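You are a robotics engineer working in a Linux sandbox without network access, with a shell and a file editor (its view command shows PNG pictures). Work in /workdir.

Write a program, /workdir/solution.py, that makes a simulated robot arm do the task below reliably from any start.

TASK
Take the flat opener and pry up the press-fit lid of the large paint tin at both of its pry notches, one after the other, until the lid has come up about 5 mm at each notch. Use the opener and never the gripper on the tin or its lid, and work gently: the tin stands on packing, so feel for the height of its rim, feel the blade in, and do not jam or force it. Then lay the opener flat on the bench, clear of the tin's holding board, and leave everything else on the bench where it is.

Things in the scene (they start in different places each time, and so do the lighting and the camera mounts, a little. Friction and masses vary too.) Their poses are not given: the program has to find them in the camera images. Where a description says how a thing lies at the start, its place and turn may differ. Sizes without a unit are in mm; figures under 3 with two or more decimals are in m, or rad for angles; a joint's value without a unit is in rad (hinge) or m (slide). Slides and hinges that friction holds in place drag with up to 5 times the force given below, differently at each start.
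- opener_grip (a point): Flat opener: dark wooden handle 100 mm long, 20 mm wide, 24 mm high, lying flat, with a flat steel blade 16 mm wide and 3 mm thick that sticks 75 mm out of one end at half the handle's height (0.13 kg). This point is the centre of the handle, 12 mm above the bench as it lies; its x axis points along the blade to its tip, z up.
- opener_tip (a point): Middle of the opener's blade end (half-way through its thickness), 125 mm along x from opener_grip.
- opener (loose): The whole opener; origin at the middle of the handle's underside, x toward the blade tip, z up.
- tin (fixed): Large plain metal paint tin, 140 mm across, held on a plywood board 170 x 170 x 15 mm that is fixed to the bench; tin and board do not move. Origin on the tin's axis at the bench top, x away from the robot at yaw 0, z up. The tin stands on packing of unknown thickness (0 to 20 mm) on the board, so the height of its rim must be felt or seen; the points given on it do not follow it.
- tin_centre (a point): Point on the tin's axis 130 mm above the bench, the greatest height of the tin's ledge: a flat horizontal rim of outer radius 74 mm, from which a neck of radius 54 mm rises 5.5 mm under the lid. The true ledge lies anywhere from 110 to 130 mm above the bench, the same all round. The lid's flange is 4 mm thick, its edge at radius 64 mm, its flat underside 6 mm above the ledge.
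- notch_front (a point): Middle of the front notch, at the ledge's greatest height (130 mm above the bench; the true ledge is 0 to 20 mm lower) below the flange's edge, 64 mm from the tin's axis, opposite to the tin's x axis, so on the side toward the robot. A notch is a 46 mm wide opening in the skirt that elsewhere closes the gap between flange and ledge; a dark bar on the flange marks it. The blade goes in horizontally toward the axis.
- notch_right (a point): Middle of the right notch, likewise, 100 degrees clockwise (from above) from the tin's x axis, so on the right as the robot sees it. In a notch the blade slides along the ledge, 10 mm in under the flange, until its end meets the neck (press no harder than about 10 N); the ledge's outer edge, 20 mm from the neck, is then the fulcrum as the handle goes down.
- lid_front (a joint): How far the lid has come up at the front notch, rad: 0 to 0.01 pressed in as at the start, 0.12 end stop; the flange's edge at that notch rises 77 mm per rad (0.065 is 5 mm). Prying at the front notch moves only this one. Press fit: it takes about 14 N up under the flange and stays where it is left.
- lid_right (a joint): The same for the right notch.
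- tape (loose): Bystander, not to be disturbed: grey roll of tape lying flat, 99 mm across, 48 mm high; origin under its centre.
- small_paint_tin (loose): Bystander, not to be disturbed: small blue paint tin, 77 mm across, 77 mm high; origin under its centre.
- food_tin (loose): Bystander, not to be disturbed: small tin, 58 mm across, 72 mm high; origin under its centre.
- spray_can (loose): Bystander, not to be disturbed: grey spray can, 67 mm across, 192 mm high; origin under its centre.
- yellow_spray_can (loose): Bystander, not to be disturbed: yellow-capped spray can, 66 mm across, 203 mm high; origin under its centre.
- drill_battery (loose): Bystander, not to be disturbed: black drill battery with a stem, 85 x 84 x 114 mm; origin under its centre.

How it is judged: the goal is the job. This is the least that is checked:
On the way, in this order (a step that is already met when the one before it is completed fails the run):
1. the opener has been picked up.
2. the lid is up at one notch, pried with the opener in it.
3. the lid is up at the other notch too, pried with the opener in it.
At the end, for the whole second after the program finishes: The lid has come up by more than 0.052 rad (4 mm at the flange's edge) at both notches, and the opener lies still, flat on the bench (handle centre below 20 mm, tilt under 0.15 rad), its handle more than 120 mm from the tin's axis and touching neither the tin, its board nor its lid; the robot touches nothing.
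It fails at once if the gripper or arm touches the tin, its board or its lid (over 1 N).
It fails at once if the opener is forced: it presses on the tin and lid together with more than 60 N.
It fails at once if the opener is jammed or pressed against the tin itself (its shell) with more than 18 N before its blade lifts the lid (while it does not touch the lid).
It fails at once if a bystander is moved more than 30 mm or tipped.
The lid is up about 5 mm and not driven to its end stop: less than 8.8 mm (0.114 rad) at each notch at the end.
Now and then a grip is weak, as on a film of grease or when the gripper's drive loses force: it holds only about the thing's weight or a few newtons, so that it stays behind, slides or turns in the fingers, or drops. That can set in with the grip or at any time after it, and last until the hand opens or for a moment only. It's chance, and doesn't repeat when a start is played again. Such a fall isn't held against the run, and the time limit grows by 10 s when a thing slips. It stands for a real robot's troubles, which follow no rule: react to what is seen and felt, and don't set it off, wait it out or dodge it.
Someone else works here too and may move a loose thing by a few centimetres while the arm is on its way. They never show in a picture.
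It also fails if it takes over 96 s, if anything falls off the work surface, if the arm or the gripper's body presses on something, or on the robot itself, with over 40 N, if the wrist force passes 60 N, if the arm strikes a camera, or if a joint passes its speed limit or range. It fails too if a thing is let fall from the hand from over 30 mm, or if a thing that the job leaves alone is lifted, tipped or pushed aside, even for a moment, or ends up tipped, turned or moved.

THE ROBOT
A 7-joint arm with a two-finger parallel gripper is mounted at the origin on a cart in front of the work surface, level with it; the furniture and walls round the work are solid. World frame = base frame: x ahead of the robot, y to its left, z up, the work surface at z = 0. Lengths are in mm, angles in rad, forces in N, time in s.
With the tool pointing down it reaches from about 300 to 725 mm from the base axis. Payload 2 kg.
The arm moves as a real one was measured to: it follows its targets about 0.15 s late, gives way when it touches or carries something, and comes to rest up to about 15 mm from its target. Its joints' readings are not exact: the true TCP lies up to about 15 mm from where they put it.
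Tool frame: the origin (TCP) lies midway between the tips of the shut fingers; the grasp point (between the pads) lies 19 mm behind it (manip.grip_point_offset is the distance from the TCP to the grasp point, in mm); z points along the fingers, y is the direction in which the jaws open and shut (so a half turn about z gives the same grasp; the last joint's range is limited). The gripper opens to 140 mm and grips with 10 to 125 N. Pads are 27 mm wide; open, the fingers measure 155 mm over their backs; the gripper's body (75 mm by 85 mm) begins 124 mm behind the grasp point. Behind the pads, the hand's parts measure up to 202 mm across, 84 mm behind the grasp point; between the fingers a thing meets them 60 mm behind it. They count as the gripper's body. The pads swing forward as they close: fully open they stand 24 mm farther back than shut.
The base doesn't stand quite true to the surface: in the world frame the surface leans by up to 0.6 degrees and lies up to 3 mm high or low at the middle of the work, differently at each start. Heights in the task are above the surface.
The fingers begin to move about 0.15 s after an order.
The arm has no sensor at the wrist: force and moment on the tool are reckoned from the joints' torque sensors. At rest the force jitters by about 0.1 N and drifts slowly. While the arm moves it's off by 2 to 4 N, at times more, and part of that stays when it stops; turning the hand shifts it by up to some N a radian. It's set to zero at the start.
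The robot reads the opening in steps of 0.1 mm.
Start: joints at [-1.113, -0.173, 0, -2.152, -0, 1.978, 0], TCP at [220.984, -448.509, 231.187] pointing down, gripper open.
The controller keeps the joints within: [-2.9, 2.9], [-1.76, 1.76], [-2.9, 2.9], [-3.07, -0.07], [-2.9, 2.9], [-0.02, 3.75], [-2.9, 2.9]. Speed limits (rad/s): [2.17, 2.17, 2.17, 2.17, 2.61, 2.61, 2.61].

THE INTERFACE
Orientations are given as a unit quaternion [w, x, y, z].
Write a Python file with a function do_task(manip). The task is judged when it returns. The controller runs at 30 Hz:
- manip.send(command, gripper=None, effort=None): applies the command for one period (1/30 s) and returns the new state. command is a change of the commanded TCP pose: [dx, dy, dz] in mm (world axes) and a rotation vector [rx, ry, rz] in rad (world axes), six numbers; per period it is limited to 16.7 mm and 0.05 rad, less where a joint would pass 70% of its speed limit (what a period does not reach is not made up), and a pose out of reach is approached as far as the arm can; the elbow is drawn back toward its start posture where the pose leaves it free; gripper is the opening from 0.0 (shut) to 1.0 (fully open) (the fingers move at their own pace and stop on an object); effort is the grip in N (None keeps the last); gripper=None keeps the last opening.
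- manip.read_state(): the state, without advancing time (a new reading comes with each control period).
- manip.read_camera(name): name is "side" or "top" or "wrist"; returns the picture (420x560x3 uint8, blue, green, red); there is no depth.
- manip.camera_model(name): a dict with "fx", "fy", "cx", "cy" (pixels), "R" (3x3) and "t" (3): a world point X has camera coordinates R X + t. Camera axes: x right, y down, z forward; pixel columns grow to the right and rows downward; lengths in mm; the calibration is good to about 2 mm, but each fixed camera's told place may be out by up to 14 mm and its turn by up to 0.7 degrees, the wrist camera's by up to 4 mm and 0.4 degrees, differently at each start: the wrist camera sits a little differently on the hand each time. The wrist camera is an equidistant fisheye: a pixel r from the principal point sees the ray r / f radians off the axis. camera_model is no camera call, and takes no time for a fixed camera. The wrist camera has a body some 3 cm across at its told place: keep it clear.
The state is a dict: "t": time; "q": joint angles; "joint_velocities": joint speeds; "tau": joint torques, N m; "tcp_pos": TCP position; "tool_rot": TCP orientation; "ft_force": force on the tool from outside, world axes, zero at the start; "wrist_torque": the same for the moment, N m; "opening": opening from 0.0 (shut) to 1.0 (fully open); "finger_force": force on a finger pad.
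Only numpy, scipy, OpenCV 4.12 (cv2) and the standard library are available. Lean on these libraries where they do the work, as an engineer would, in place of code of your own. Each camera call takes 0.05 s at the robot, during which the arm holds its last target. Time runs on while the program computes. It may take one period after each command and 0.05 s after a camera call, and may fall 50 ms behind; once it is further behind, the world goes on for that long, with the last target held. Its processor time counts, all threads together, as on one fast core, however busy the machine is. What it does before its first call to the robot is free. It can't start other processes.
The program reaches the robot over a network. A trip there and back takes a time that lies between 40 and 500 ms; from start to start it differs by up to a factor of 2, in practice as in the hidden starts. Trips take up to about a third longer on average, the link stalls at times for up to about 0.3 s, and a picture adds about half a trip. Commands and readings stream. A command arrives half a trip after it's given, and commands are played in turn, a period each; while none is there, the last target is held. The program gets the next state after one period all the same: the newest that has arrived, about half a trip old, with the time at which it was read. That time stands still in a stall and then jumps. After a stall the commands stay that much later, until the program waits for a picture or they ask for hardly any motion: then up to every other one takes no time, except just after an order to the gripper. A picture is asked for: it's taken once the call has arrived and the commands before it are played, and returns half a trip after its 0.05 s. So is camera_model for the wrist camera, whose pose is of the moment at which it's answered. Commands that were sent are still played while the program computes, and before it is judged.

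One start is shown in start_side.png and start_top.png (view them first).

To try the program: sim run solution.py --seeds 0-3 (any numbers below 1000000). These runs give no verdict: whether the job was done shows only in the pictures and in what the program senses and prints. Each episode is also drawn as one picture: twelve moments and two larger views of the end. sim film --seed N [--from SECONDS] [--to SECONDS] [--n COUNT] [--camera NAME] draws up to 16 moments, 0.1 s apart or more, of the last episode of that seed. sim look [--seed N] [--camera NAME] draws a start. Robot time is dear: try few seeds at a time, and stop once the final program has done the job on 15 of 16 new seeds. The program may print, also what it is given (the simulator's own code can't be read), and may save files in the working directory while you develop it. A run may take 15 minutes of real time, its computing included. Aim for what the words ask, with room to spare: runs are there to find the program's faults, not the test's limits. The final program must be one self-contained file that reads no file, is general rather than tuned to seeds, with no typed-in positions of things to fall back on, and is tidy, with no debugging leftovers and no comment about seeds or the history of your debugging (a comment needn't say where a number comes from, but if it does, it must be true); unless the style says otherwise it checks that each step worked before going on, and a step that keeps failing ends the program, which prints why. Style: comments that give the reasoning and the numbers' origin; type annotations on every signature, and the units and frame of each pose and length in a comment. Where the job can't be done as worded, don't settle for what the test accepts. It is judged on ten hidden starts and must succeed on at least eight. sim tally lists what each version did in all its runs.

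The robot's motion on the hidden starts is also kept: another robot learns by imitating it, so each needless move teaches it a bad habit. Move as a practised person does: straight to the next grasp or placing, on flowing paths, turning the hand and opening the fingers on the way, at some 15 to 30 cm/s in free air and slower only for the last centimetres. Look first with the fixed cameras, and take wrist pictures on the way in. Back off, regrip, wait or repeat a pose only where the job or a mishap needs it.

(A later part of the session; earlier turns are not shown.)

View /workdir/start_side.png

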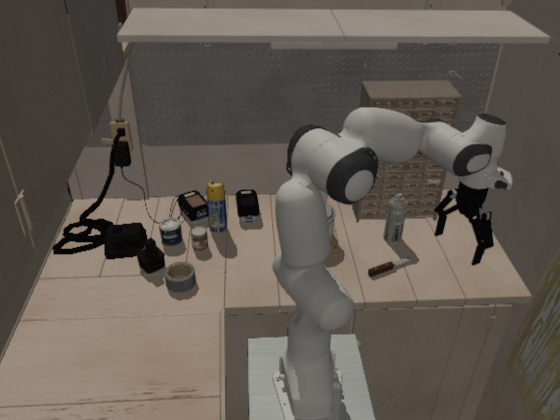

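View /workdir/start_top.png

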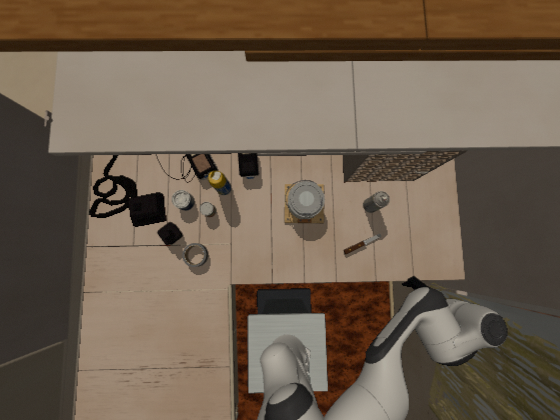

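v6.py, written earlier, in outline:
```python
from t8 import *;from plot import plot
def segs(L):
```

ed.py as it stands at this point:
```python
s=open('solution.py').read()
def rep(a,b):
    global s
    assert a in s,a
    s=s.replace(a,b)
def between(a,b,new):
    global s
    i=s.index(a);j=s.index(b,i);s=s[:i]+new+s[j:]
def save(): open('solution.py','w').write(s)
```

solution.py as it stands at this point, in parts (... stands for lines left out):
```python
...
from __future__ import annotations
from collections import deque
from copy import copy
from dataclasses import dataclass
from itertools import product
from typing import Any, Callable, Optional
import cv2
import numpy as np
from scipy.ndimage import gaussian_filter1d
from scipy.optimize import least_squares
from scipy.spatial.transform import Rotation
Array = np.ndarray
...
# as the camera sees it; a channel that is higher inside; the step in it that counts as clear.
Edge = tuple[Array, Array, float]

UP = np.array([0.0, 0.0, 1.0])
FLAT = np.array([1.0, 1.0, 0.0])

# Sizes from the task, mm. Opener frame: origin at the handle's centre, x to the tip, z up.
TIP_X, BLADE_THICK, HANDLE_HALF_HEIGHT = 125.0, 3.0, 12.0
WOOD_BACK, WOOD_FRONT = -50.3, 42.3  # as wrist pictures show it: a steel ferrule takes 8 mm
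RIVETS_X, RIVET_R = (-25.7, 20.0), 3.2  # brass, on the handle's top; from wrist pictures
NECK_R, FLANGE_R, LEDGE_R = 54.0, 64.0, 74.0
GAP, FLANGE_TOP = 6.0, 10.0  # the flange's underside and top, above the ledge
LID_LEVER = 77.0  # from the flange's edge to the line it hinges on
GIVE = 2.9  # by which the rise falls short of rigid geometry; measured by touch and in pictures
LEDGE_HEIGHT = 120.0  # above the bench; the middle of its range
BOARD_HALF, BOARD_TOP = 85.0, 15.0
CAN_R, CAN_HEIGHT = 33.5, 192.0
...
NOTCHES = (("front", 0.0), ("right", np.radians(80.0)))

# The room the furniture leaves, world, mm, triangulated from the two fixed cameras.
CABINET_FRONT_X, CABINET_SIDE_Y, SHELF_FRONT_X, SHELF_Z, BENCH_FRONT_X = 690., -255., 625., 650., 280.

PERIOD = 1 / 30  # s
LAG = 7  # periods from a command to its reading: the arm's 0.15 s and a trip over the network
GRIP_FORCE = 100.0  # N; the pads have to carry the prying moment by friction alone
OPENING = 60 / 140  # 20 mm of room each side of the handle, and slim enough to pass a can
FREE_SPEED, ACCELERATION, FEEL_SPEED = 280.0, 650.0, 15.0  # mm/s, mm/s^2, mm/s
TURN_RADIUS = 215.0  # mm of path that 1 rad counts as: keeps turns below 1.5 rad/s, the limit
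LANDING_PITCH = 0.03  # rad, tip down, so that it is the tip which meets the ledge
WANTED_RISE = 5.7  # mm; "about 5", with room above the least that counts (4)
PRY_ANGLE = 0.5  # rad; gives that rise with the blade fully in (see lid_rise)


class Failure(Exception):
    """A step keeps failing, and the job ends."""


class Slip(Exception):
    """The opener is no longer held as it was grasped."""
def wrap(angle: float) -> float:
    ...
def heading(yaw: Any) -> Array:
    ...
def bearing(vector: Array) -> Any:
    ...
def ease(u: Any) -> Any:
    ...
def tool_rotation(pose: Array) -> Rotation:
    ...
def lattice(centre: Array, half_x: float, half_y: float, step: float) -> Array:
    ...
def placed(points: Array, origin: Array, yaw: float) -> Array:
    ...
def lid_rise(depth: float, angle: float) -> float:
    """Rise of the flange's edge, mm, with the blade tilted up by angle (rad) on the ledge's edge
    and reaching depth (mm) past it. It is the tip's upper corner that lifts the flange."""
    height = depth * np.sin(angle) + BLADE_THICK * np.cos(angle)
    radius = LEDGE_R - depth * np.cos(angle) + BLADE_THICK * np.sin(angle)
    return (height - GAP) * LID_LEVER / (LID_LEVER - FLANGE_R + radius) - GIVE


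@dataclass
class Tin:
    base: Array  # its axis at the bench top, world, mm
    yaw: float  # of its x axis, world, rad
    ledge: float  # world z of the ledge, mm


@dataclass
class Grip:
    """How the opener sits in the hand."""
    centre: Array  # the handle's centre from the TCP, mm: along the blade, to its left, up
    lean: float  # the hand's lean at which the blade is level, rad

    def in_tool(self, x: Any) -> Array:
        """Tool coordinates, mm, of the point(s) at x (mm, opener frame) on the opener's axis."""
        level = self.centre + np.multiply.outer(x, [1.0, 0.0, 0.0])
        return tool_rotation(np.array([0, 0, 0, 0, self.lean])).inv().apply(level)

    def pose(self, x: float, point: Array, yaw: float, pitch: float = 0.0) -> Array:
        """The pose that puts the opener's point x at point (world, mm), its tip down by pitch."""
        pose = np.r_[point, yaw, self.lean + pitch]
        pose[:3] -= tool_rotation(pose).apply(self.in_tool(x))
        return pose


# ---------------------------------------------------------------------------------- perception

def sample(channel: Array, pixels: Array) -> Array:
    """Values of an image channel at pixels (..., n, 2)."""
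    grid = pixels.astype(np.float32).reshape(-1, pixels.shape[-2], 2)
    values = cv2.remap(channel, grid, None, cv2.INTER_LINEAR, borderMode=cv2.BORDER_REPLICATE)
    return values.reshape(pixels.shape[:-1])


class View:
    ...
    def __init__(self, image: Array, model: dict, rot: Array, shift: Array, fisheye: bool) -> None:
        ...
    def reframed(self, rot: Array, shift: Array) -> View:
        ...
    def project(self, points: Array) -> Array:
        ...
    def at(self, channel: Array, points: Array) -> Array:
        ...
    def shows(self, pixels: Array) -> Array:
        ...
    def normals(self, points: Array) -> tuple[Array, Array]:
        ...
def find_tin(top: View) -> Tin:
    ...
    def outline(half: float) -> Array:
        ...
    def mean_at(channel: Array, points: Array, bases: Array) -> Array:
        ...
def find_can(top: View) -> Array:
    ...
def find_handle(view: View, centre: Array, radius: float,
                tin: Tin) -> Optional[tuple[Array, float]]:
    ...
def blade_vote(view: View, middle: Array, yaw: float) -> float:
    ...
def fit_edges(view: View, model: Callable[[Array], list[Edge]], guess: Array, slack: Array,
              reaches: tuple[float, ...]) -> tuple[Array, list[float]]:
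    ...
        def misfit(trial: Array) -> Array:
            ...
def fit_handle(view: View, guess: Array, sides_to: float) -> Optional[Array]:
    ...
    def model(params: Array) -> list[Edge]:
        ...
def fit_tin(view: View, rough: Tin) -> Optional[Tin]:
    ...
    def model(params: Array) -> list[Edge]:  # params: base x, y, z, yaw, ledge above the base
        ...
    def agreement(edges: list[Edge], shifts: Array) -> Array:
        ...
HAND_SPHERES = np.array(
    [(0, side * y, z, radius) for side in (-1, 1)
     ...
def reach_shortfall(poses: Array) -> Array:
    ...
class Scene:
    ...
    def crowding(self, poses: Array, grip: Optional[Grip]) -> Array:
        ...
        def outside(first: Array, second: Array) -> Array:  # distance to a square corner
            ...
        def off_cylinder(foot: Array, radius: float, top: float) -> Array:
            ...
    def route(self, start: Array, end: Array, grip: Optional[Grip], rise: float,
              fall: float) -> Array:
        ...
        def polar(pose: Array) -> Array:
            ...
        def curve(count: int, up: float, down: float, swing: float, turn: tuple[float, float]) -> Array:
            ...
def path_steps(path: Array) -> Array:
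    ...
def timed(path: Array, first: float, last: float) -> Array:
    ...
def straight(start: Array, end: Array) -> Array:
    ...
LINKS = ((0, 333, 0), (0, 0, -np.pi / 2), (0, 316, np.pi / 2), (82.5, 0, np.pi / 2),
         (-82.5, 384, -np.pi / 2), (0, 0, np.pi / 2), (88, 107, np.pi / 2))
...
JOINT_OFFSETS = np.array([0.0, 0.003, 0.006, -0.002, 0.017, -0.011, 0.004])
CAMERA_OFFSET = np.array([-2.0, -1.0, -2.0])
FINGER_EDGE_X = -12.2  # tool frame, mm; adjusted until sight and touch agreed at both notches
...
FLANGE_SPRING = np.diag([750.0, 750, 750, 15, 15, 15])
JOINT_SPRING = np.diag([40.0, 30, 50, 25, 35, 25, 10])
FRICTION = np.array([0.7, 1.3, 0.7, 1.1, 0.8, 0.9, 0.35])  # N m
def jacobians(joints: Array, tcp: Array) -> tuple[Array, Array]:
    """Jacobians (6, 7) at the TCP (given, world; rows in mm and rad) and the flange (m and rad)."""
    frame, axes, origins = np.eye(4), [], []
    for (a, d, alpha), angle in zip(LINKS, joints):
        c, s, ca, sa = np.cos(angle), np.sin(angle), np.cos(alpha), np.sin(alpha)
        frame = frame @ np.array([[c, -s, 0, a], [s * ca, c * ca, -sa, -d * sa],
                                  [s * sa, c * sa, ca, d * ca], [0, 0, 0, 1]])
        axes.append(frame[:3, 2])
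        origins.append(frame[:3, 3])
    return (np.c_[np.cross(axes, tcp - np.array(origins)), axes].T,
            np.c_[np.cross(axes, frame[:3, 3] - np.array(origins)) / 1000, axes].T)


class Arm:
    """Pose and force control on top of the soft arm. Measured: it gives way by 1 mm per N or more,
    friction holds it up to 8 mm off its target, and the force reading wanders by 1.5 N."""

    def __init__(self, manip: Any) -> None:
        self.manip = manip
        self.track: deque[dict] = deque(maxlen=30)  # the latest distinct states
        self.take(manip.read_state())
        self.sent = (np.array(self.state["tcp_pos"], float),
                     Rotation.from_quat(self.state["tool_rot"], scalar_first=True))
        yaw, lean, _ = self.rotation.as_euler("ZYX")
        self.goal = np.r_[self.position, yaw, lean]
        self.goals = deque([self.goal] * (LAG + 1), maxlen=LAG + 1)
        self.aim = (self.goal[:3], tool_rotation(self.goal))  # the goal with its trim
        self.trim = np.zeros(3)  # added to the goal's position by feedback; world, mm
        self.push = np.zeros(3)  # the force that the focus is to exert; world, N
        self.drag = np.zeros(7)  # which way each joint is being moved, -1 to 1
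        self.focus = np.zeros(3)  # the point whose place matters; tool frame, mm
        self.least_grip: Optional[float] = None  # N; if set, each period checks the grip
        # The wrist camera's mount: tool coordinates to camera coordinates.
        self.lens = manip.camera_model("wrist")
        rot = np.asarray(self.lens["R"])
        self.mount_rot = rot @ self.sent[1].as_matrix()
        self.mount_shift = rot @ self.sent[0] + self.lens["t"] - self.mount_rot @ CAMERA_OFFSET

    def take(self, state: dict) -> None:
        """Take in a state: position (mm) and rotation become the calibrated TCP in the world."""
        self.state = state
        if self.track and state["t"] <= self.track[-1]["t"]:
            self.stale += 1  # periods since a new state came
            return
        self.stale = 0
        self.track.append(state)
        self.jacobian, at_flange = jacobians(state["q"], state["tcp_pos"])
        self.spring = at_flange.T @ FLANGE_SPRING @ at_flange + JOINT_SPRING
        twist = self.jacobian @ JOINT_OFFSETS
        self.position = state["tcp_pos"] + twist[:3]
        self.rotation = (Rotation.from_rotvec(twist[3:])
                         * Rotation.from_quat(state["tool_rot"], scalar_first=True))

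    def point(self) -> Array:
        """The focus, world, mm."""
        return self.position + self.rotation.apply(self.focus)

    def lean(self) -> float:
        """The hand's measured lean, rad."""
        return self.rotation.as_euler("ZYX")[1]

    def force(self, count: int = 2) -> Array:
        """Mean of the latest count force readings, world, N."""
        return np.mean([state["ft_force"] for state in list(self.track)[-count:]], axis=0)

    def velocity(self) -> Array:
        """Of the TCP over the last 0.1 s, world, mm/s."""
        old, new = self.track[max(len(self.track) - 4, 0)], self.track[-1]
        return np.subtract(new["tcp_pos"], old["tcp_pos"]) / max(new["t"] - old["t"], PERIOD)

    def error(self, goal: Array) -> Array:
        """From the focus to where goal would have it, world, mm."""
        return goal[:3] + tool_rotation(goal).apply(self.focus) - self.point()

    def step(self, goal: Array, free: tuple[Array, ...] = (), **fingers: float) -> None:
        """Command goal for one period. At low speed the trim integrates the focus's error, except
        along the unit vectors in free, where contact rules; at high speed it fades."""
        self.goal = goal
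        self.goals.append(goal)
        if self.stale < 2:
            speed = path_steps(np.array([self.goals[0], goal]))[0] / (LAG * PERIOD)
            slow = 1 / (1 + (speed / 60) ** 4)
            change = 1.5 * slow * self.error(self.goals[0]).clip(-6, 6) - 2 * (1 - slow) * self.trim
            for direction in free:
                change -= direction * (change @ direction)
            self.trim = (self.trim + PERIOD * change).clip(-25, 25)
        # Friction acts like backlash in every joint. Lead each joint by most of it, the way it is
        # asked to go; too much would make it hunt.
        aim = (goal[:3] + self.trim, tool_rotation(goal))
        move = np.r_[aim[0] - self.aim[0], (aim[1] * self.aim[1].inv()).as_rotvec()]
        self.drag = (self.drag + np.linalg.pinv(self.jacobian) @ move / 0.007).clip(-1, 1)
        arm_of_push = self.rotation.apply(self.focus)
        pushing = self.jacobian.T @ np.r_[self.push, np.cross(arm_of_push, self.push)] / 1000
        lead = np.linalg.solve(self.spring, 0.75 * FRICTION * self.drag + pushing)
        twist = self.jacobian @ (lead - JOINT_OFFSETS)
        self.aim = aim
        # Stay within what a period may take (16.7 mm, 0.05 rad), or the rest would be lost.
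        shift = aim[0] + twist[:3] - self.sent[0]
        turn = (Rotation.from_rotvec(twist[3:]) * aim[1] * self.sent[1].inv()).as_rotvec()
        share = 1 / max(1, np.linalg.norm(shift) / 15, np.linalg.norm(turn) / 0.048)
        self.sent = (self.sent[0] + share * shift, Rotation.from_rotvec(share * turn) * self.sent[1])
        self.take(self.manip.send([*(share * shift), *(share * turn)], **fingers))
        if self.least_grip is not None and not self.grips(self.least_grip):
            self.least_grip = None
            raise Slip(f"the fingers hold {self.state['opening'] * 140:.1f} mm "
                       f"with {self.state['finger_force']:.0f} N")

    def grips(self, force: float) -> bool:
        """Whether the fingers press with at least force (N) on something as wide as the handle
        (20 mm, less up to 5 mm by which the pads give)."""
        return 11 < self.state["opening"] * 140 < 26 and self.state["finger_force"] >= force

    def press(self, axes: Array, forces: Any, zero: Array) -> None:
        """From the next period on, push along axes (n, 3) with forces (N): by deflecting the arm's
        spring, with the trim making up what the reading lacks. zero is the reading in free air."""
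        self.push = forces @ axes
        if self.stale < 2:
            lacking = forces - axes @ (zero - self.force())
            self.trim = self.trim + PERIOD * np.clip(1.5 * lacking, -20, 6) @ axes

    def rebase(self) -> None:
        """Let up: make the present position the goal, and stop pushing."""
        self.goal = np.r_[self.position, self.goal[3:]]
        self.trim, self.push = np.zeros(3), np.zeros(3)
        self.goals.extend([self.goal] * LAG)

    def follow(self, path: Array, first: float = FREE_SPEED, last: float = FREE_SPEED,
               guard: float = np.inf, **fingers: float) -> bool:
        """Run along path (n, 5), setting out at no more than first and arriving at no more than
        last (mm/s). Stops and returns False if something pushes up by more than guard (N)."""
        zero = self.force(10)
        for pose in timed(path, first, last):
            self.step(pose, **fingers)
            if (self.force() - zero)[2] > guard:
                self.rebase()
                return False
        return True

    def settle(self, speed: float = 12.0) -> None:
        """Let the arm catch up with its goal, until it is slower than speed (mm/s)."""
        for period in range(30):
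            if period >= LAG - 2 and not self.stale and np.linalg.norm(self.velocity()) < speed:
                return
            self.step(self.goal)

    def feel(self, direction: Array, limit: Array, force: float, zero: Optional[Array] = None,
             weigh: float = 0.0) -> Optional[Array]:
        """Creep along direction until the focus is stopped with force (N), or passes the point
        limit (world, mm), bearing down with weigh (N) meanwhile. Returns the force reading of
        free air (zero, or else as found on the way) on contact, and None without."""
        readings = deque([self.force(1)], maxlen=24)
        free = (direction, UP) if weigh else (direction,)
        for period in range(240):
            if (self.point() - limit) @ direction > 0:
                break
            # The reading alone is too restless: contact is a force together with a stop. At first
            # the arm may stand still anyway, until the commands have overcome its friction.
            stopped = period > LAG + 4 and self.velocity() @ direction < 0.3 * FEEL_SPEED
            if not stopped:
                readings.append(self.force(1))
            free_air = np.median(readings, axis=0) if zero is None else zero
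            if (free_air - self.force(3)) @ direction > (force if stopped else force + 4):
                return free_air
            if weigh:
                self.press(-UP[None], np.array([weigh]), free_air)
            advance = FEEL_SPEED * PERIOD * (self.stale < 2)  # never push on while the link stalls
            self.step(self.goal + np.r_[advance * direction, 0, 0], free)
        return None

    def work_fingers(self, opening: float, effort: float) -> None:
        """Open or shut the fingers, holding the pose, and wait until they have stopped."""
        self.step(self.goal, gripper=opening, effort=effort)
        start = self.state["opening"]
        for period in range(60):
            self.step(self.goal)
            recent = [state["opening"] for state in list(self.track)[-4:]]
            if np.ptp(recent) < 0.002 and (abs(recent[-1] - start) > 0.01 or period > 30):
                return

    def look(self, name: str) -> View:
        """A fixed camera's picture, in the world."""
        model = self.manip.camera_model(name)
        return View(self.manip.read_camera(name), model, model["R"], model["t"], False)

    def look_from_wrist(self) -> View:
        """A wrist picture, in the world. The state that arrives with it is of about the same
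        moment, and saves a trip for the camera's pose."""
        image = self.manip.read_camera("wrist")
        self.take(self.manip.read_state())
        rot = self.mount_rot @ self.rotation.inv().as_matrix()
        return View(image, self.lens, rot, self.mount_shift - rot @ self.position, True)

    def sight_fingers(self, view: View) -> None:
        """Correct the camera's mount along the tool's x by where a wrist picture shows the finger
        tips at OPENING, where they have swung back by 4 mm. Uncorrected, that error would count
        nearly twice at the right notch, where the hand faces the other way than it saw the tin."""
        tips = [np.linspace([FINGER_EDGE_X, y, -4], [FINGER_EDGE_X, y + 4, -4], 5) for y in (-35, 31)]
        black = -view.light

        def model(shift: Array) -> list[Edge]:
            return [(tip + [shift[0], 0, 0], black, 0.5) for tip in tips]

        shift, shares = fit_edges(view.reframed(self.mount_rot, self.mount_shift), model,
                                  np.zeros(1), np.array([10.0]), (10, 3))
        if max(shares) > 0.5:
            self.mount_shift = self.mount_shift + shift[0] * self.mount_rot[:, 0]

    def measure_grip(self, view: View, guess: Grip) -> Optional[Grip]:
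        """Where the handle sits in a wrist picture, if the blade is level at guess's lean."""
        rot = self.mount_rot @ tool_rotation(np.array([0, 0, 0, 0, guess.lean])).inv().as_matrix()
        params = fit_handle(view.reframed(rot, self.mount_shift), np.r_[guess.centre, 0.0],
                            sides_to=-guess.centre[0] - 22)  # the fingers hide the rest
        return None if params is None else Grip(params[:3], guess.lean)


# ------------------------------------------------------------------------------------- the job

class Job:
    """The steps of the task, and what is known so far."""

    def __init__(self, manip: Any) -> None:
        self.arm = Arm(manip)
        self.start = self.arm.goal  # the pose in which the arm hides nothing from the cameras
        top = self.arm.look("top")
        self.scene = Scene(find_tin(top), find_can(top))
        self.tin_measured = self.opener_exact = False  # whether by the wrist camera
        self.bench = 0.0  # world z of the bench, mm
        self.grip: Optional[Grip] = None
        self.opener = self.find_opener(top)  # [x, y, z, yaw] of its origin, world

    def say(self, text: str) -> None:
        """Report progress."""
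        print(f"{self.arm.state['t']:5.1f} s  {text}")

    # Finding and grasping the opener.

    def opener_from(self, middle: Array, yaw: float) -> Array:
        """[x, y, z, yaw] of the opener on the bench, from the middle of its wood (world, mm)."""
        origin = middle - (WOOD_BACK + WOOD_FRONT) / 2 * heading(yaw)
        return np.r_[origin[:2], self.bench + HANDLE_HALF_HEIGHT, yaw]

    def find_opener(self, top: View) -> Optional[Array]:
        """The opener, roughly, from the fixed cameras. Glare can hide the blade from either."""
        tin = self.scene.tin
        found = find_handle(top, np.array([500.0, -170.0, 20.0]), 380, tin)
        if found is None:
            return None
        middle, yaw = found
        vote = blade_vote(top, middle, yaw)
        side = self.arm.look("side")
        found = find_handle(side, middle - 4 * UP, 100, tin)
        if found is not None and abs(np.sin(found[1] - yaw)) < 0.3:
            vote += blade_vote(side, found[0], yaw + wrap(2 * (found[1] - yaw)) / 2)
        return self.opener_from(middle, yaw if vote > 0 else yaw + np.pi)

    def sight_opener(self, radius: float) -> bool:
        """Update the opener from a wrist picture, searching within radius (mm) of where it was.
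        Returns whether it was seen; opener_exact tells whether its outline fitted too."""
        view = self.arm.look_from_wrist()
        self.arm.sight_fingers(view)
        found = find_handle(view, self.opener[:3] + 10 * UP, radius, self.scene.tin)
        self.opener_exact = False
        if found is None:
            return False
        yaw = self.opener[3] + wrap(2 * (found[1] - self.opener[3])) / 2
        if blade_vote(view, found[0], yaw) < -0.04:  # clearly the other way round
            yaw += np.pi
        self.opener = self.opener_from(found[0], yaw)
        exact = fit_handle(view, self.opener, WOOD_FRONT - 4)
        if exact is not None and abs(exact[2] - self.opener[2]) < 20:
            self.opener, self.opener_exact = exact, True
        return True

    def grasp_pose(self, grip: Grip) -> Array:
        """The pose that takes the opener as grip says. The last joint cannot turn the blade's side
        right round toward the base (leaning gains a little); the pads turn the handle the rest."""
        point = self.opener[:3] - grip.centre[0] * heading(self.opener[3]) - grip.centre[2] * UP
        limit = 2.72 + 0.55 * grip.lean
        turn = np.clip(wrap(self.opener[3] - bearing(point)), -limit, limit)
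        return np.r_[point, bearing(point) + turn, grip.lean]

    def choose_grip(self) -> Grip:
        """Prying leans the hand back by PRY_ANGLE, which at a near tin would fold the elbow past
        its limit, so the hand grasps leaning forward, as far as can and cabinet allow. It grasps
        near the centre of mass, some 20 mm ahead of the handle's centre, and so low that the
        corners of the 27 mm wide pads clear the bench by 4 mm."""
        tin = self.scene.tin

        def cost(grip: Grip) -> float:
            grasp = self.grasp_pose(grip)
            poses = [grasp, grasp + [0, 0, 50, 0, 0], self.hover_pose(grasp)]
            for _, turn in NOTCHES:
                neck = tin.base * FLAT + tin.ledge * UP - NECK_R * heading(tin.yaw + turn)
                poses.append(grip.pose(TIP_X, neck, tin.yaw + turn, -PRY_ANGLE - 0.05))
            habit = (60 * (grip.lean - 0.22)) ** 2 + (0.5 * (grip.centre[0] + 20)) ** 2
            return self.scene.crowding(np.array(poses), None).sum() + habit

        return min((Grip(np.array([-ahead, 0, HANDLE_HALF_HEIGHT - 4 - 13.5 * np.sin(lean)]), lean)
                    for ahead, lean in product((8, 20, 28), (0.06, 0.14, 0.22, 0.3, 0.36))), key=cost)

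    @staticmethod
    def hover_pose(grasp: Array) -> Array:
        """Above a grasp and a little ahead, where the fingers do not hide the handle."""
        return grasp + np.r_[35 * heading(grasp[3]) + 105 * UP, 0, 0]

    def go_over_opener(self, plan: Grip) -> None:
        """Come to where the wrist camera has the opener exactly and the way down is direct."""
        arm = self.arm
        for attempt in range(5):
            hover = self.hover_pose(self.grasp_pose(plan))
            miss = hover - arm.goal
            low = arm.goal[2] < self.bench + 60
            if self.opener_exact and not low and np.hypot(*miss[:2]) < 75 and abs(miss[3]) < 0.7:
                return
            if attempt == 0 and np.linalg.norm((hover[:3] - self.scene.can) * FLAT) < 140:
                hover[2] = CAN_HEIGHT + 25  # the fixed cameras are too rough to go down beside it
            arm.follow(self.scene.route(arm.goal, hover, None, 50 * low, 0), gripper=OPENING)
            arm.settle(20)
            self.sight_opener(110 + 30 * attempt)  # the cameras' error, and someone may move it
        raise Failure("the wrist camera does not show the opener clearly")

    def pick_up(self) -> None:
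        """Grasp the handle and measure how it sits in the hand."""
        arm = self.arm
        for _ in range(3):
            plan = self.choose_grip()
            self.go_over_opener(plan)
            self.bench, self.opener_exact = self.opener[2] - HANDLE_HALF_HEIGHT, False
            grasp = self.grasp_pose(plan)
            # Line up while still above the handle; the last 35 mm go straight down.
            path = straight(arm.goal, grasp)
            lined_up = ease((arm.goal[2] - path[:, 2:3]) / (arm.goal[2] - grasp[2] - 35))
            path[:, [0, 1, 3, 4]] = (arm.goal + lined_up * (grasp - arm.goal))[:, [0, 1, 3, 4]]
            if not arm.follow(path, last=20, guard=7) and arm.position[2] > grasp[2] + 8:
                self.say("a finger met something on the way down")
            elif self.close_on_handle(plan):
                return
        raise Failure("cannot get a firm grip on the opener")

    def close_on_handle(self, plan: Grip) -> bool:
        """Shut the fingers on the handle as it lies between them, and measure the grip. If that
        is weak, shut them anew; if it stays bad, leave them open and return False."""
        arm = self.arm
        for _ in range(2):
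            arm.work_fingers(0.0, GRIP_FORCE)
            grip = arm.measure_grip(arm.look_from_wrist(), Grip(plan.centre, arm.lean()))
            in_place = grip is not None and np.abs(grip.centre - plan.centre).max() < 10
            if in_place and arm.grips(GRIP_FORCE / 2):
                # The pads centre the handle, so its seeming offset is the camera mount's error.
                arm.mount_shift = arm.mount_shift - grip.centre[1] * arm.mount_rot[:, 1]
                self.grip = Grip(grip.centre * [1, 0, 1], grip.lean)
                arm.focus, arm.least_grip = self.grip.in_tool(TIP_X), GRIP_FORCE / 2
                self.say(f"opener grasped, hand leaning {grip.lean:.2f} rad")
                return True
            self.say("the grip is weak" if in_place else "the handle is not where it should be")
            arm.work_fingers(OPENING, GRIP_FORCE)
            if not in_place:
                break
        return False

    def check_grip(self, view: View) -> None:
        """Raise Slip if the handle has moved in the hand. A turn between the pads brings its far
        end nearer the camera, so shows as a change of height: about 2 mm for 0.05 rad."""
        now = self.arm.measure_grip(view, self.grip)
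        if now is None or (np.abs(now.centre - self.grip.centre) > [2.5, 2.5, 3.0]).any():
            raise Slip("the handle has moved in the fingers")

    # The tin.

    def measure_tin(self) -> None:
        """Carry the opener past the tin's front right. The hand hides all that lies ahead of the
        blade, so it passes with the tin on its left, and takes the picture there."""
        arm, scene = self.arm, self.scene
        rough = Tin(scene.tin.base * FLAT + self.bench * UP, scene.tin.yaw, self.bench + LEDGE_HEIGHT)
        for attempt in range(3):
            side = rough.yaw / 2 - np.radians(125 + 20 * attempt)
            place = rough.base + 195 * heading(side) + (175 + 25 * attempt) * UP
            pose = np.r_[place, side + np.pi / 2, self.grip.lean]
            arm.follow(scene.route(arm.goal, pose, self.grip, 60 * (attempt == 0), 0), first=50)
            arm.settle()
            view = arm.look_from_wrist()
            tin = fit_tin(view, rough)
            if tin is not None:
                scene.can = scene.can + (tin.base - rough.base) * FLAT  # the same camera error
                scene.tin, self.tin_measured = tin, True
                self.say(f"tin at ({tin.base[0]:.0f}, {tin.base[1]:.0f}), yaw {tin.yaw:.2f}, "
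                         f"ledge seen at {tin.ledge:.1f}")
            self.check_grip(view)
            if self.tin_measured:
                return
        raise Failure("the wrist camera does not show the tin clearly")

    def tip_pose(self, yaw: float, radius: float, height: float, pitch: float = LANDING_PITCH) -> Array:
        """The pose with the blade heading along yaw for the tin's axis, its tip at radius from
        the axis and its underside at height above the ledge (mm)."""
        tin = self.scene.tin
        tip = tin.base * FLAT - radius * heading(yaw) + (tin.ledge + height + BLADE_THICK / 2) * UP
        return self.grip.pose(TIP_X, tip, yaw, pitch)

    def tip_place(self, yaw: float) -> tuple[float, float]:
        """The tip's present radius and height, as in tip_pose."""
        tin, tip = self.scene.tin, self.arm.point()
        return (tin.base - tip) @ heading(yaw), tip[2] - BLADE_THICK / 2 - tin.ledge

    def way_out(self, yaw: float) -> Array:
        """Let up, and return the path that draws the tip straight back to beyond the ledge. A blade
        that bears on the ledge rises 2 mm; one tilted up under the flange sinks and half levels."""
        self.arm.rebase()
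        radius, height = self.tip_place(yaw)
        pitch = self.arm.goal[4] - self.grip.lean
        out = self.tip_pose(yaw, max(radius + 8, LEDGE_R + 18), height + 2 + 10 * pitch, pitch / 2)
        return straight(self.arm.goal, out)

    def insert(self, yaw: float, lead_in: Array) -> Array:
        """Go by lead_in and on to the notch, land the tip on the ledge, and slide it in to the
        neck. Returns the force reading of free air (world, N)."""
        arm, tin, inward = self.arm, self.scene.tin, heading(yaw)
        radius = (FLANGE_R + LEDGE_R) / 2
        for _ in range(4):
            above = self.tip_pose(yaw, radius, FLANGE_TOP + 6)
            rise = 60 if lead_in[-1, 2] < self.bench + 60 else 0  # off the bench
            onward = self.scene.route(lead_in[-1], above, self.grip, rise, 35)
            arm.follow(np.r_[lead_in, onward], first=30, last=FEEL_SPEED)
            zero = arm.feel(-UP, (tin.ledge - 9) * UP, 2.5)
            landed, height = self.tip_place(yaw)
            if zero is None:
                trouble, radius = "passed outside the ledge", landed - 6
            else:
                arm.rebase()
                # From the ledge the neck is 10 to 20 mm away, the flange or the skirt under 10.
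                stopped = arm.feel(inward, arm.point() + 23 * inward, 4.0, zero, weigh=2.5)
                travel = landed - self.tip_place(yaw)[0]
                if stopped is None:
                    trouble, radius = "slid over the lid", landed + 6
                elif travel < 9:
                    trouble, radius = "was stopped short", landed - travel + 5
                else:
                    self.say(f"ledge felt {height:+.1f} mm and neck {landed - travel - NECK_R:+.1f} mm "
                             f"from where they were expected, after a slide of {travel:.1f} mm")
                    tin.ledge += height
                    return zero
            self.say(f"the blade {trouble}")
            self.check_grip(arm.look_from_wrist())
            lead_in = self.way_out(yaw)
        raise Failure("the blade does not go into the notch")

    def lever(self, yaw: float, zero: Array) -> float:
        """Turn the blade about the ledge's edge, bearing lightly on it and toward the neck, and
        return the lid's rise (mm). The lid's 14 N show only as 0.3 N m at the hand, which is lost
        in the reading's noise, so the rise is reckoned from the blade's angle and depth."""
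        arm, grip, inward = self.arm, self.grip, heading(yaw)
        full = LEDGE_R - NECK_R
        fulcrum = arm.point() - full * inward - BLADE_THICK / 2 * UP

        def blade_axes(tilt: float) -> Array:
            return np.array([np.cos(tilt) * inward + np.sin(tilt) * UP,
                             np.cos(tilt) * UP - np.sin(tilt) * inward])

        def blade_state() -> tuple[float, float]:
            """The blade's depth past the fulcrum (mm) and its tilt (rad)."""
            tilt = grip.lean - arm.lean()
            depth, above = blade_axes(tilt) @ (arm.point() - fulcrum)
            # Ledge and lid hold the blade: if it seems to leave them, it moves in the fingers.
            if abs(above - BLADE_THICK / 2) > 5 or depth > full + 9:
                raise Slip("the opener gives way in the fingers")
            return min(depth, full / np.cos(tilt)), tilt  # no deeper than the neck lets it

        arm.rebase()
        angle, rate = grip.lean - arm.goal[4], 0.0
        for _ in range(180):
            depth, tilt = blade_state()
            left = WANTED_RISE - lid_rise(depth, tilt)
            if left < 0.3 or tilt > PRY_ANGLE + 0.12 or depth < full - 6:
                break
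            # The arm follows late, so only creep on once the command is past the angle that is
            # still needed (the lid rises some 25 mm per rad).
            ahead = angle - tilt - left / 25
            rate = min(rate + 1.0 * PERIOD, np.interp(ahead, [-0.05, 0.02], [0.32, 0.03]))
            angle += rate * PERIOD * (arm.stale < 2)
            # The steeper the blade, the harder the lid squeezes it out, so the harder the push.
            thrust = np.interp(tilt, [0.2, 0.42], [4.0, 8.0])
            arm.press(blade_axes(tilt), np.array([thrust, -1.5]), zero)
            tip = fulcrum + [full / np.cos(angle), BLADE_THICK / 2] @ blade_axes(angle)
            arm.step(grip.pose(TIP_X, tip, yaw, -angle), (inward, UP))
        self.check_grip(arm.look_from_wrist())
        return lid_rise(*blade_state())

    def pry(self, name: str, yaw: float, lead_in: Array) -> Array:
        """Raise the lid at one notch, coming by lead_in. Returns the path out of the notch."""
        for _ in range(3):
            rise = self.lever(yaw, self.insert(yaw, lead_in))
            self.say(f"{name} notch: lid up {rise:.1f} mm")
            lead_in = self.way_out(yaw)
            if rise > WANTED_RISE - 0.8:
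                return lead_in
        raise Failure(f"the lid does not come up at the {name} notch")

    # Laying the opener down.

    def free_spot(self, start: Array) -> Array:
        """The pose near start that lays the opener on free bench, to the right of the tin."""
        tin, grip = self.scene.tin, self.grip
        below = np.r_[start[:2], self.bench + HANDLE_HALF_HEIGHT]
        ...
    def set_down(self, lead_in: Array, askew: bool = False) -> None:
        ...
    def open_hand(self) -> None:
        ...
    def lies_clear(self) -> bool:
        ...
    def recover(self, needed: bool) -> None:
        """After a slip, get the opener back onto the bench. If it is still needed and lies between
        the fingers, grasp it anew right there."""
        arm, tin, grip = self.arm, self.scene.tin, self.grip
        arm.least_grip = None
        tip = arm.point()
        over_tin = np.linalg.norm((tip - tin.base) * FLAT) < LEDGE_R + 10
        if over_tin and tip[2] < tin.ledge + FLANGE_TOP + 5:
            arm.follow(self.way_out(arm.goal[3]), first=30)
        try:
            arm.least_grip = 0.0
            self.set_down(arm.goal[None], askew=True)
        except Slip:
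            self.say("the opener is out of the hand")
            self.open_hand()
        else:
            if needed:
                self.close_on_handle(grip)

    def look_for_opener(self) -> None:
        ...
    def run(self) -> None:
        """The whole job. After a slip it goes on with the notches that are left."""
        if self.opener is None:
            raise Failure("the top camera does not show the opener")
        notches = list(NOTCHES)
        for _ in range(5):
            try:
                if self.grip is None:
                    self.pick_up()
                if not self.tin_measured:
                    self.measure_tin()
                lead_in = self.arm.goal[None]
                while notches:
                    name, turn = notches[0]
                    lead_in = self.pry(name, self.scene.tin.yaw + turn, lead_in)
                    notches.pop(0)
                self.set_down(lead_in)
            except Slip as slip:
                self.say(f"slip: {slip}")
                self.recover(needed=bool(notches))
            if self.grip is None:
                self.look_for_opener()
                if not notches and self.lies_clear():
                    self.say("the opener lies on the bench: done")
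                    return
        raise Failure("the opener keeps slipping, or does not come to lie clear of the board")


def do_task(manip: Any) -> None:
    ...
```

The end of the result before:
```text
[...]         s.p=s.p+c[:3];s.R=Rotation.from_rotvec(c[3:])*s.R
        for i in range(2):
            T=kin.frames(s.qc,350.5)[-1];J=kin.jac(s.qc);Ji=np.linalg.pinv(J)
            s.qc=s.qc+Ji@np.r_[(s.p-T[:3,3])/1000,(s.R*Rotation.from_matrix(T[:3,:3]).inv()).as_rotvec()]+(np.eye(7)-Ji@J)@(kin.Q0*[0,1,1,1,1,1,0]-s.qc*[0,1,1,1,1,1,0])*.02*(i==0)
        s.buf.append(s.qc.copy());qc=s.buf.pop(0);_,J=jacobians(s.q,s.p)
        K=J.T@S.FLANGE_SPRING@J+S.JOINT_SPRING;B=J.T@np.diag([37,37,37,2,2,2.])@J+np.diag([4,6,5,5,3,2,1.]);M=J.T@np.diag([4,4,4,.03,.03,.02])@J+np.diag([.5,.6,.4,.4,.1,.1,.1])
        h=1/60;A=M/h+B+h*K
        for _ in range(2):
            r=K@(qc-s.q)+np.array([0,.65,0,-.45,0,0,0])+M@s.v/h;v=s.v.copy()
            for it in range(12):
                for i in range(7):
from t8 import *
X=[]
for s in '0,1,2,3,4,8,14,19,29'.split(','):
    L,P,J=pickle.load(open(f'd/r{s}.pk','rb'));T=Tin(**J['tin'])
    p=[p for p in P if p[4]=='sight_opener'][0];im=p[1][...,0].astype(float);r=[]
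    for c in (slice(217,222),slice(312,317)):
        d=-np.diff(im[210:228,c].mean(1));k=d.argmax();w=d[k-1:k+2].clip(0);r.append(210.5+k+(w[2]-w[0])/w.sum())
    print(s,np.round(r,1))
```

```bash
cd /workdir && cat > c2.py <<'P'
from solution import *;import pickle,glob
np.set_printoptions(precision=2,suppress=True,linewidth=160)
L,P,J=pickle.load(open('d/r43.pk','rb'));m=P[0][2]
def gap(pose):
    p=pose[:3]+tool_rotation(pose).apply(HAND_SPHERES[:,:3]);a,b=690-p[:,0],p[:,1]+255
    return (np.hypot(a.clip(0),b.clip(0))+np.maximum(a,b).clip(None,0)-HAND_SPHERES[:,3]).min()
T=[]
for s in range(48):
    im=cv2.imread(f'top/{s}.png');im=cv2.resize(im,(560,420)) if im.shape[1]!=560 else im
    t=find_tin(View(im,m,m['R'],m['t'],False));T.append((s,t.base,t.yaw))
for f in glob.glob('d/r*[0-9].pk'):
    t=pickle.load(open(f,'rb'))[2]['tin'];T.append((f,t['base'],t['yaw']))
for s,b,y in T:
    row=[]
    for lean in(.07,.22,.36):
      g=Grip(np.array([-20,0,5.]),lean)
      for off in (0,.1,.2,.3):
        yaw=y+np.radians(80)-off
        row.append(min(gap(g.pose(TIP_X,b*FLAT+120*UP-54*heading(yaw),yaw,-a)) for a in(0,.2,.4,.53)))
    if row[0]<15: print(s,b[:2].round(),round(y,2),np.round(row).astype(int).reshape(3,4).tolist())
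A=np.array([[*b[:2],y] for s,b,y in T]);print(A.min(0),A.max(0));print(A[np.argsort(A[:48,1])].round(2))
P
python3 c2.py
```

```text
0 [639. -97.] -0.1 [[12, 27, 41, 49], [13, 29, 38, 48], [12, 26, 37, 49]]
3 [585.  71.] 0.43 [[-15, 4, 31, 60], [32, 41, 57, 77], [78, 84, 94, 107]]
16 [660. -88.] 0.11 [[-38, -18, -7, 7], [-39, -22, -8, 8], [-24, -15, -6, 7]]
33 [540.  47.] 0.51 [[-6, 20, 49, 79], [33, 47, 67, 89], [77, 86, 98, 113]]
35 [618. -46.] 0.11 [[6, 25, 44, 64], [11, 26, 44, 62], [23, 43, 53, 65]]
43 [ 651. -109.] 0.03 [[-20, -5, 10, 21], [-19, -3, 10, 18], [-21, -6, 7, 17]]
d/r26.pk [570.  14.] 0.37 [[-1, 29, 54, 72], [13, 36, 60, 85], [45, 59, 76, 94]]
d/r35.pk [636. -54.] 0.15 [[-20, -1, 19, 39], [-12, 1, 18, 36], [-3, 18, 31, 42]]
d/r3.pk [586.  74.] 0.47 [[-16, -3, 21, 49], [33, 39, 52, 70], [78, 85, 92, 104]]
d/r43.pk [ 654. -113.] 0.02 [[-21, -6, 10, 18], [-20, -4, 6, 15], [-21, -6, 4, 15]]
d/r0.pk [665. -98.] -0.07 [[-18, -3, 12, 27], [-17, -1, 15, 25], [-18, -4, 11, 23]]
[ 465.   -112.72   -0.68] [664.87 212.     0.51]
[[ 651.   -109.      0.03]
 [ 639.    -97.     -0.1 ]
 [ 660.    -88.      0.11]
 [ 540.    -58.     -0.54]
 [ 618.    -46.      0.11]
 [ 552.    -43.      0.03]
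 [ 543.    -25.      0.09]
 [ 636.    -19.     -0.17]
 [ 543.     -4.     -0.65]
 [ 495.      2.     -0.36]
 [ 624.      2.     -0.65]
 [ 519.      2.      0.17]
 [ 612.      5.     -0.67]
 [ 618.      5.     -0.17]
 [ 501.      5.     -0.36]
 [ 609.     14.     -0.02]
 [ 504.     23.      0.38]
 [ 552.     26.      0.35]
 [ 606.     26.     -0.46]
 [ 636.     41.     -0.31]
 [ 540.     47.      0.51]
 [ 558.     47.     -0.02]
 [ 465.     50.     -0.12]
 [ 618.     50.     -0.2 ]
 [ 627.     59.     -0.28]
 [ 543.     68.      0.24]
 [ 633.     68.     -0.15]
 [ 585.     71.      0.43]
 [ 558.     71.      0.35]
 [ 570.     74.     -0.1 ]
 [ 612.     74.     -0.2 ]
 [ 534.     74.      0.3 ]
 [ 534.     80.      0.3 ]
 [ 624.     80.     -0.2 ]
 [ 651.     83.     -0.1 ]
 [ 627.     86.     -0.1 ]
 [ 579.     89.     -0.1 ]
 [ 561.     92.     -0.17]
 [ 591.     95.      0.22]
 [ 519.    101.      0.32]
 [ 567.    113.      0.32]
 [ 633.    119.      0.03]
 [ 612.    122.      0.17]
 [ 549.    122.      0.43]
 [ 585.    125.     -0.33]
 [ 534.    143.      0.01]
 [ 492.    167.      0.27]
 [ 636.    212.     -0.07]]
```

```bash
cd /workdir && cat > c3.py <<'P'
from v6 import true;from solution import *;import pickle,glob
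np.set_printoptions(precision=1,suppress=True,linewidth=200)
def gap(p,R):
    p=p+R.apply(HAND_SPHERES[:,:3]);a,b=690-p[:,0],p[:,1]+255
    return (np.hypot(a.clip(0),b.clip(0))+np.maximum(a,b).clip(None,0)-HAND_SPHERES[:,3]).min()
S={.3:[],.5:[],.6:[]}
for f in sorted(glob.glob('d/r*.pk')):
    L,P,J=pickle.load(open(f,'rb'));TR=[true(l) for l in L];g=np.array([gap(*t) for t in TR])
    if g.min()<20: print(f,'cabinet gap',g.min().round(),L[g.argmin()]['t'],L[g.argmin()]['tag'])
    if int(''.join(c for c in f if c.isdigit()))<20: continue
    tip=np.array([p+R.apply(l['focus']) for (p,R),l in zip(TR,L)]);t=np.array([l['t'] for l in L]);F=np.array([l['ft_force'] for l in L])
    tag=[l['tag'] for l in L];go=np.array([l['goal'] for l in L])
    for i in range(1,len(L)):
        if tag[i]=='feel' and tag[i-1]!='feel':
            k=i+1
            while k<len(L) and tag[k]=='feel' and abs(go[k,2]-go[k-1,2]+.25)<.26 and np.abs(go[k,:2]-go[k-1,:2]).max()<1e-6:k+=1
            if k-i<15: continue
            for thr in S:
                rd=[F[i-1,2]];hit=None
                for j in range(i,min(k+4,len(L))):
                    v=(tip[j-3,2]-tip[j,2])/max(t[j]-t[j-3],PERIOD)
                    st=j-i>LAG+4 and v<thr*15
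                    if not st: rd.append(F[j,2])
                    b=np.median(rd[-30:][:max(len(rd[-30:])-6,min(len(rd),6))]);d=F[j-2:j+1,2].mean()-b
                    if d>(2.5 if st else 6): hit=j;break
                S[thr].append((f[3:-3],None if hit is None else (hit-k+1,round(tip[hit,2]-tip[k-1,2],1))))
for thr in S: print(thr,[(a,b if b is None else (int(b[0]),float(b[1]))) for a,b in S[thr] if b is None or abs(b[0])>3],len(S[thr]))
P
python3 c3.py
```

```text
d/r0.pk cabinet gap -15.0 5.9167 settle
d/r110.pk cabinet gap 20.0 5.05 follow
d/r35.pk cabinet gap -17.0 24.6667 lever
d/r43.pk cabinet gap -15.0 22.4 lever
d/r47.pk cabinet gap 3.0 5.4 follow
0.3 [('100', (-7, 0.6)), ('111', (-5, 0.3)), ('111', (-4, 0.5)), ('113', None), ('113', (-7, 0.0)), ('115', (-47, 10.5)), ('115', (-14, 0.3)), ('115', (-45, 9.7)), ('115', (-4, 0.4)), ('115', (-4, 0.4)), ('115a', (-47, 10.5)), ('115a', (-14, 0.3)), ('115a', (-45, 9.7)), ('115a', (-4, 0.4)), ('115a', (-4, 0.4)), ('35', None), ('44', (-5, 0.3)), ('47', (-4, 0.1))] 93
0.5 [('100', (-8, 0.5)), ('111', (-6, 0.3)), ('111', (-4, 0.5)), ('113', None), ('113', (-7, 0.0)), ('115', (-47, 10.5)), ('115', (-14, 0.3)), ('115', (-46, 9.8)), ('115', (-4, 0.1)), ('115', (-4, 0.4)), ('115', (-4, 0.4)), ('115a', (-47, 10.5)), ('115a', (-14, 0.3)), ('115a', (-46, 9.8)), ('115a', (-4, 0.1)), ('115a', (-4, 0.4)), ('115a', (-4, 0.4)), ('35', None), ('44', (-5, 0.3)), ('47', (-4, 0.1))] 93
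0.6 [('100', (-8, 0.5)), ('100', (-4, 0.1)), ('111', (-6, 0.3)), ('111', (-4, 0.5)), ('112', (-4, 0.1)), ('113', None), ('113', (-8, 0.1)), ('115', (-47, 10.5)), ('115', (-14, 0.3)), ('115', (-46, 9.8)), ('115', (-4, 0.1)), ('115', (-4, 0.4)), ('115', (-9, 0.6)), ('115a', (-47, 10.5)), ('115a', (-14, 0.3)), ('115a', (-46, 9.8)), ('115a', (-4, 0.1)), ('115a', (-4, 0.4)), ('115a', (-9, 0.6)), ('35', None), ('44', (-5, 0.3)), ('47', (-4, 0.1))] 93
```

```bash
cd /workdir && cp solution.py v15.py && python3 - <<'P'
from ed import *
rep("GRIP_FORCE = 100.0","GRIP_FORCE = 120.0")
rep("less up to 5 mm by which","less up to 6 mm by which")
# lane
rep('''@dataclass
class Grip:
''','''@dataclass
class Lane:
    """The line along which the blade goes into a notch. A skew swings the hand round the tin,
    toward the robot at the right notch. At MOST_SKEW the blade's edge is still 5 mm from the
    notch's side and still meets neck and ledge squarely, on the radius that runs along it."""
    square: float  # heading from the notch's middle to the tin's axis, world, rad
    skew: float  # rad

    @property
    def yaw(self) -> float:
        """The blade's heading, world, rad."""
        return self.square - self.skew

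    def point(self, tin: Tin, radius: float, height: float) -> Array:
        """The point (world, mm) of the lane at radius short of the axis and height above the
        ledge (mm). The lane passes the axis by up to half the blade's width."""
        aside = BLADE_WIDTH / 2 * self.skew / MOST_SKEW
        return placed(np.array([-radius, -aside, tin.ledge + height]), tin.base * FLAT, self.yaw)


@dataclass
class Grip:
''')
rep("TIP_X, BLADE_THICK, HANDLE_HALF_HEIGHT = 125.0, 3.0, 12.0","TIP_X, BLADE_WIDTH, BLADE_THICK, HANDLE_HALF_HEIGHT = 125.0, 16.0, 3.0, 12.0")
rep('''PRY_ANGLE = 0.5  # rad; gives that rise with the blade fully in (see lid_rise)
''','''PRY_ANGLE = 0.5  # rad; gives that rise with the blade fully in (see lid_rise)
MOST_SKEW = 0.28  # rad; of the 23 mm to a notch's side, takes 18 at the flange's radius
''')
# velocity and feel
between('    def velocity(self)','    def error(self','''    def velocity(self) -> Array:
        """Of the focus over the last 0.1 s, world, mm/s. The hand itself goes on for a while
        after the blade's tip is stopped, by pitching."""
        states = self.track[max(len(self.track) - 4, 0)], self.track[-1]
        old, new = (Rotation.from_quat(state["tool_rot"], scalar_first=True).apply(self.focus)
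                    + state["tcp_pos"] for state in states)
        return (new - old) / max(states[1]["t"] - states[0]["t"], PERIOD)

''')
rep("readings = deque([self.force(1)], maxlen=24)","readings = deque([self.force(1)], maxlen=30)")
rep("@ direction < 0.3 * FEEL_SPEED","@ direction < 0.5 * FEEL_SPEED")
rep('''            free_air = np.median(readings, axis=0) if zero is None else zero
            if (free_air - self.force(3)) @ direction > (force if stopped else force + 4):
''','''            before = list(readings)[:max(len(readings) - 6, 6)]  # the latest may be of the contact
            free_air = np.median(before, axis=0) if zero is None else zero
            if (free_air - self.force(3)) @ direction > (force if stopped else force + 4):
''')
rep('''        end nearer the camera, so shows as a change of height: about 2 mm for 0.05 rad."""''',
'''        end nearer the camera, so shows as a change of height: 2 mm for 0.05 to 0.08 rad."""''')
rep("> [2.5, 2.5, 3.0]).any()","> 2.0).any()")
rep('''            for _, turn in NOTCHES:
                neck = tin.base * FLAT + tin.ledge * UP - NECK_R * heading(tin.yaw + turn)
                poses.append(grip.pose(TIP_X, neck, tin.yaw + turn, -PRY_ANGLE - 0.05))
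''','''            for _, turn in NOTCHES:
                lane = Lane(tin.yaw + turn, 0.0)
                poses.append(grip.pose(TIP_X, lane.point(tin, NECK_R, 0), lane.yaw, -PRY_ANGLE - 0.05))
''')
between('    def tip_pose(self','    # Laying the opener down.','''    def choose_lane(self, turn: float) -> Lane:
        """The lane into the notch at turn (see NOTCHES). It is square unless the arm needs room
        to lever: at a far tin, the last link would brush the cabinet."""
        tin = self.scene.tin

        def cost(lane: Lane) -> float:
            poses = [self.grip.pose(TIP_X, lane.point(tin, NECK_R, 0), lane.yaw, -tilt)
                     for tilt in np.linspace(0, PRY_ANGLE + 0.05, 4)]
            return self.scene.crowding(np.array(poses), None).max() + (80 * lane.skew) ** 2

        return min((Lane(tin.yaw + turn, skew) for skew in np.linspace(0, MOST_SKEW, 5)), key=cost)

    def tip_pose(self, radius: float, height: float, pitch: float = LANDING_PITCH) -> Array:
        """The pose with the blade in its lane, its tip at radius from the tin's axis and its
        underside at height above the ledge (mm)."""
        tip = self.lane.point(self.scene.tin, radius, height + BLADE_THICK / 2)
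        return self.grip.pose(TIP_X, tip, self.lane.yaw, pitch)

    def tip_place(self) -> tuple[float, float]:
        """The tip's present radius and height, as in tip_pose."""
        tin, tip = self.scene.tin, self.arm.point()
        return (tin.base - tip) @ heading(self.lane.yaw), tip[2] - BLADE_THICK / 2 - tin.ledge

    def way_out(self) -> Array:
        """Let up, and return the path that draws the tip straight back to beyond the ledge. A blade
        that bears on the ledge rises 2 mm; one tilted up under the flange sinks and half levels."""
        self.arm.rebase()
        radius, height = self.tip_place()
        pitch = self.arm.goal[4] - self.grip.lean
        out = self.tip_pose(max(radius + 8, LEDGE_R + 18), height + 2 + 10 * pitch, pitch / 2)
        return straight(self.arm.goal, out)

    def insert(self, lead_in: Array) -> Array:
        """Go by lead_in and on to the notch, land the tip on the ledge, and slide it in to the
        neck. Returns the force reading of free air (world, N)."""
        arm, tin = self.arm, self.scene.tin
        radius = (FLANGE_R + LEDGE_R) / 2
        for _ in range(4):
            above, inward = self.tip_pose(radius, FLANGE_TOP + 6), heading(self.lane.yaw)
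            rise = 60 if lead_in[-1, 2] < self.bench + 60 else 0  # off the bench
            onward = self.scene.route(lead_in[-1], above, self.grip, rise, 35)
            arm.follow(np.r_[lead_in, onward], first=30, last=FEEL_SPEED)
            zero = arm.feel(-UP, (tin.ledge - 9) * UP, 2.5)
            landed, height = self.tip_place()
            skew = self.lane.skew
            if zero is None:
                trouble, radius = "passed outside the ledge", landed - 6
            else:
                arm.rebase()
                # From the ledge the neck is 10 to 20 mm away, the flange or the skirt under 10.
                stopped = arm.feel(inward, arm.point() + 23 * inward, 4.0, zero, weigh=2.5)
                travel = landed - self.tip_place()[0]
                if stopped is None:
                    trouble, radius = "slid over the lid", landed + 6
                elif travel < 9:
                    trouble, radius, skew = "was stopped short", landed - travel + 5, 0.7 * skew
                else:
                    self.say(f"ledge felt {height:+.1f} mm and neck {landed - travel - NECK_R:+.1f} mm "
                             f"from where they were expected, after a slide of {travel:.1f} mm")
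                    if abs(height) > 6:  # more than the camera errs: the opener may have turned
                        self.check_grip(arm.look_from_wrist())
                    tin.ledge += height
                    return zero
            self.say(f"the blade {trouble}")
            self.check_grip(arm.look_from_wrist())
            lead_in = self.way_out()
            self.lane.skew = skew
        raise Failure("the blade does not go into the notch")

    def lever(self, zero: Array) -> float:
        """Turn the blade about the ledge's edge, bearing lightly on it and toward the neck, and
        return the lid's rise (mm). The lid's 14 N show only as 0.3 N m at the hand, which is lost
        in the reading's noise, so the rise is reckoned from the blade's angle and depth."""
        arm, grip, yaw = self.arm, self.grip, self.lane.yaw
        inward, full = heading(yaw), LEDGE_R - NECK_R
        fulcrum = arm.point() - full * inward - BLADE_THICK / 2 * UP

        def blade_axes(tilt: float) -> Array:
            return np.array([np.cos(tilt) * inward + np.sin(tilt) * UP,
                             np.cos(tilt) * UP - np.sin(tilt) * inward])

        def blade_state() -> tuple[float, float]:
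            """The blade's depth past the fulcrum (mm) and its tilt (rad)."""
            tilt = grip.lean - arm.lean()
            depth, above = blade_axes(tilt) @ (arm.point() - fulcrum)
            # Ledge and lid hold the blade: if it seems to leave them, it turns in the fingers.
            if abs(above - BLADE_THICK / 2) > 5:
                raise Slip("the opener gives way in the fingers")
            # Up to 2 mm past the neck is the readings' error. More is real: under a lid that an
            # earlier try has raised, the tip slides over the neck's top.
            return depth - np.clip(depth - full / np.cos(tilt), 0, 2), tilt

        arm.rebase()
        angle, rate = grip.lean - arm.goal[4], 0.0
        for _ in range(180):
            depth, tilt = blade_state()
            left = WANTED_RISE - lid_rise(depth, tilt)
            if left < 0.3 or tilt > PRY_ANGLE + 0.12 or abs(depth - full) > 6 + 3 * (depth > full):
                break
            # The arm follows late, so only creep on once the command is past the angle that is
            # still needed (the lid rises some 25 mm per rad).
            ahead = angle - tilt - left / 25
            rate = min(rate + 1.0 * PERIOD, np.interp(ahead, [-0.05, 0.02], [0.32, 0.03]))
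            angle += rate * PERIOD * (arm.stale < 2)
            # The steeper the blade, the harder the lid squeezes it out, so the harder the push.
            thrust = np.interp(tilt, [0.2, 0.42], [4.0, 8.0])
            arm.press(blade_axes(tilt), np.array([thrust, -1.5]), zero)
            tip = fulcrum + [full / np.cos(angle), BLADE_THICK / 2] @ blade_axes(angle)
            arm.step(grip.pose(TIP_X, tip, yaw, -angle), (inward, UP))
        self.check_grip(arm.look_from_wrist())
        return lid_rise(*blade_state())

    def pry(self, name: str, turn: float, lead_in: Array) -> Array:
        """Raise the lid at one of NOTCHES, coming by lead_in. Returns the path out of the notch."""
        self.lane = self.choose_lane(turn)
        for _ in range(3):
            rise = self.lever(self.insert(lead_in))
            self.say(f"{name} notch, entered {self.lane.skew:.2f} rad askew: lid up {rise:.1f} mm")
            lead_in = self.way_out()
            if rise > WANTED_RISE - 0.8:
                return lead_in
        raise Failure(f"the lid does not come up at the {name} notch")

''')
rep("or abs(depth - full) > 6 + 3 * (depth > full):","or not full - 6 < depth < full + 9:")
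rep('''        if over_tin and tip[2] < tin.ledge + FLANGE_TOP + 5:
            arm.follow(self.way_out(arm.goal[3]), first=30)''','''        if self.lane is not None and over_tin and tip[2] < tin.ledge + FLANGE_TOP + 5:
            self.lane = Lane(arm.goal[3], 0.0) if False else self.lane
            arm.follow(self.way_out(), first=30)''')
rep('''            self.lane = Lane(arm.goal[3], 0.0) if False else self.lane
''','')
rep('''                    name, turn = notches[0]
                    lead_in = self.pry(name, self.scene.tin.yaw + turn, lead_in)
''','''                    lead_in = self.pry(*notches[0], lead_in)
''')
rep('''        self.grip: Optional[Grip] = None
''','''        self.grip: Optional[Grip] = None
        self.lane: Optional[Lane] = None  # into the notch that is being worked at
''')
save()
P
grep -n "way_out" solution.py
```

```text
990:    def way_out(self) -> Array:
1032:            lead_in = self.way_out()
1085:            lead_in = self.way_out()
1152:            arm.follow(self.way_out(), first=30)
```

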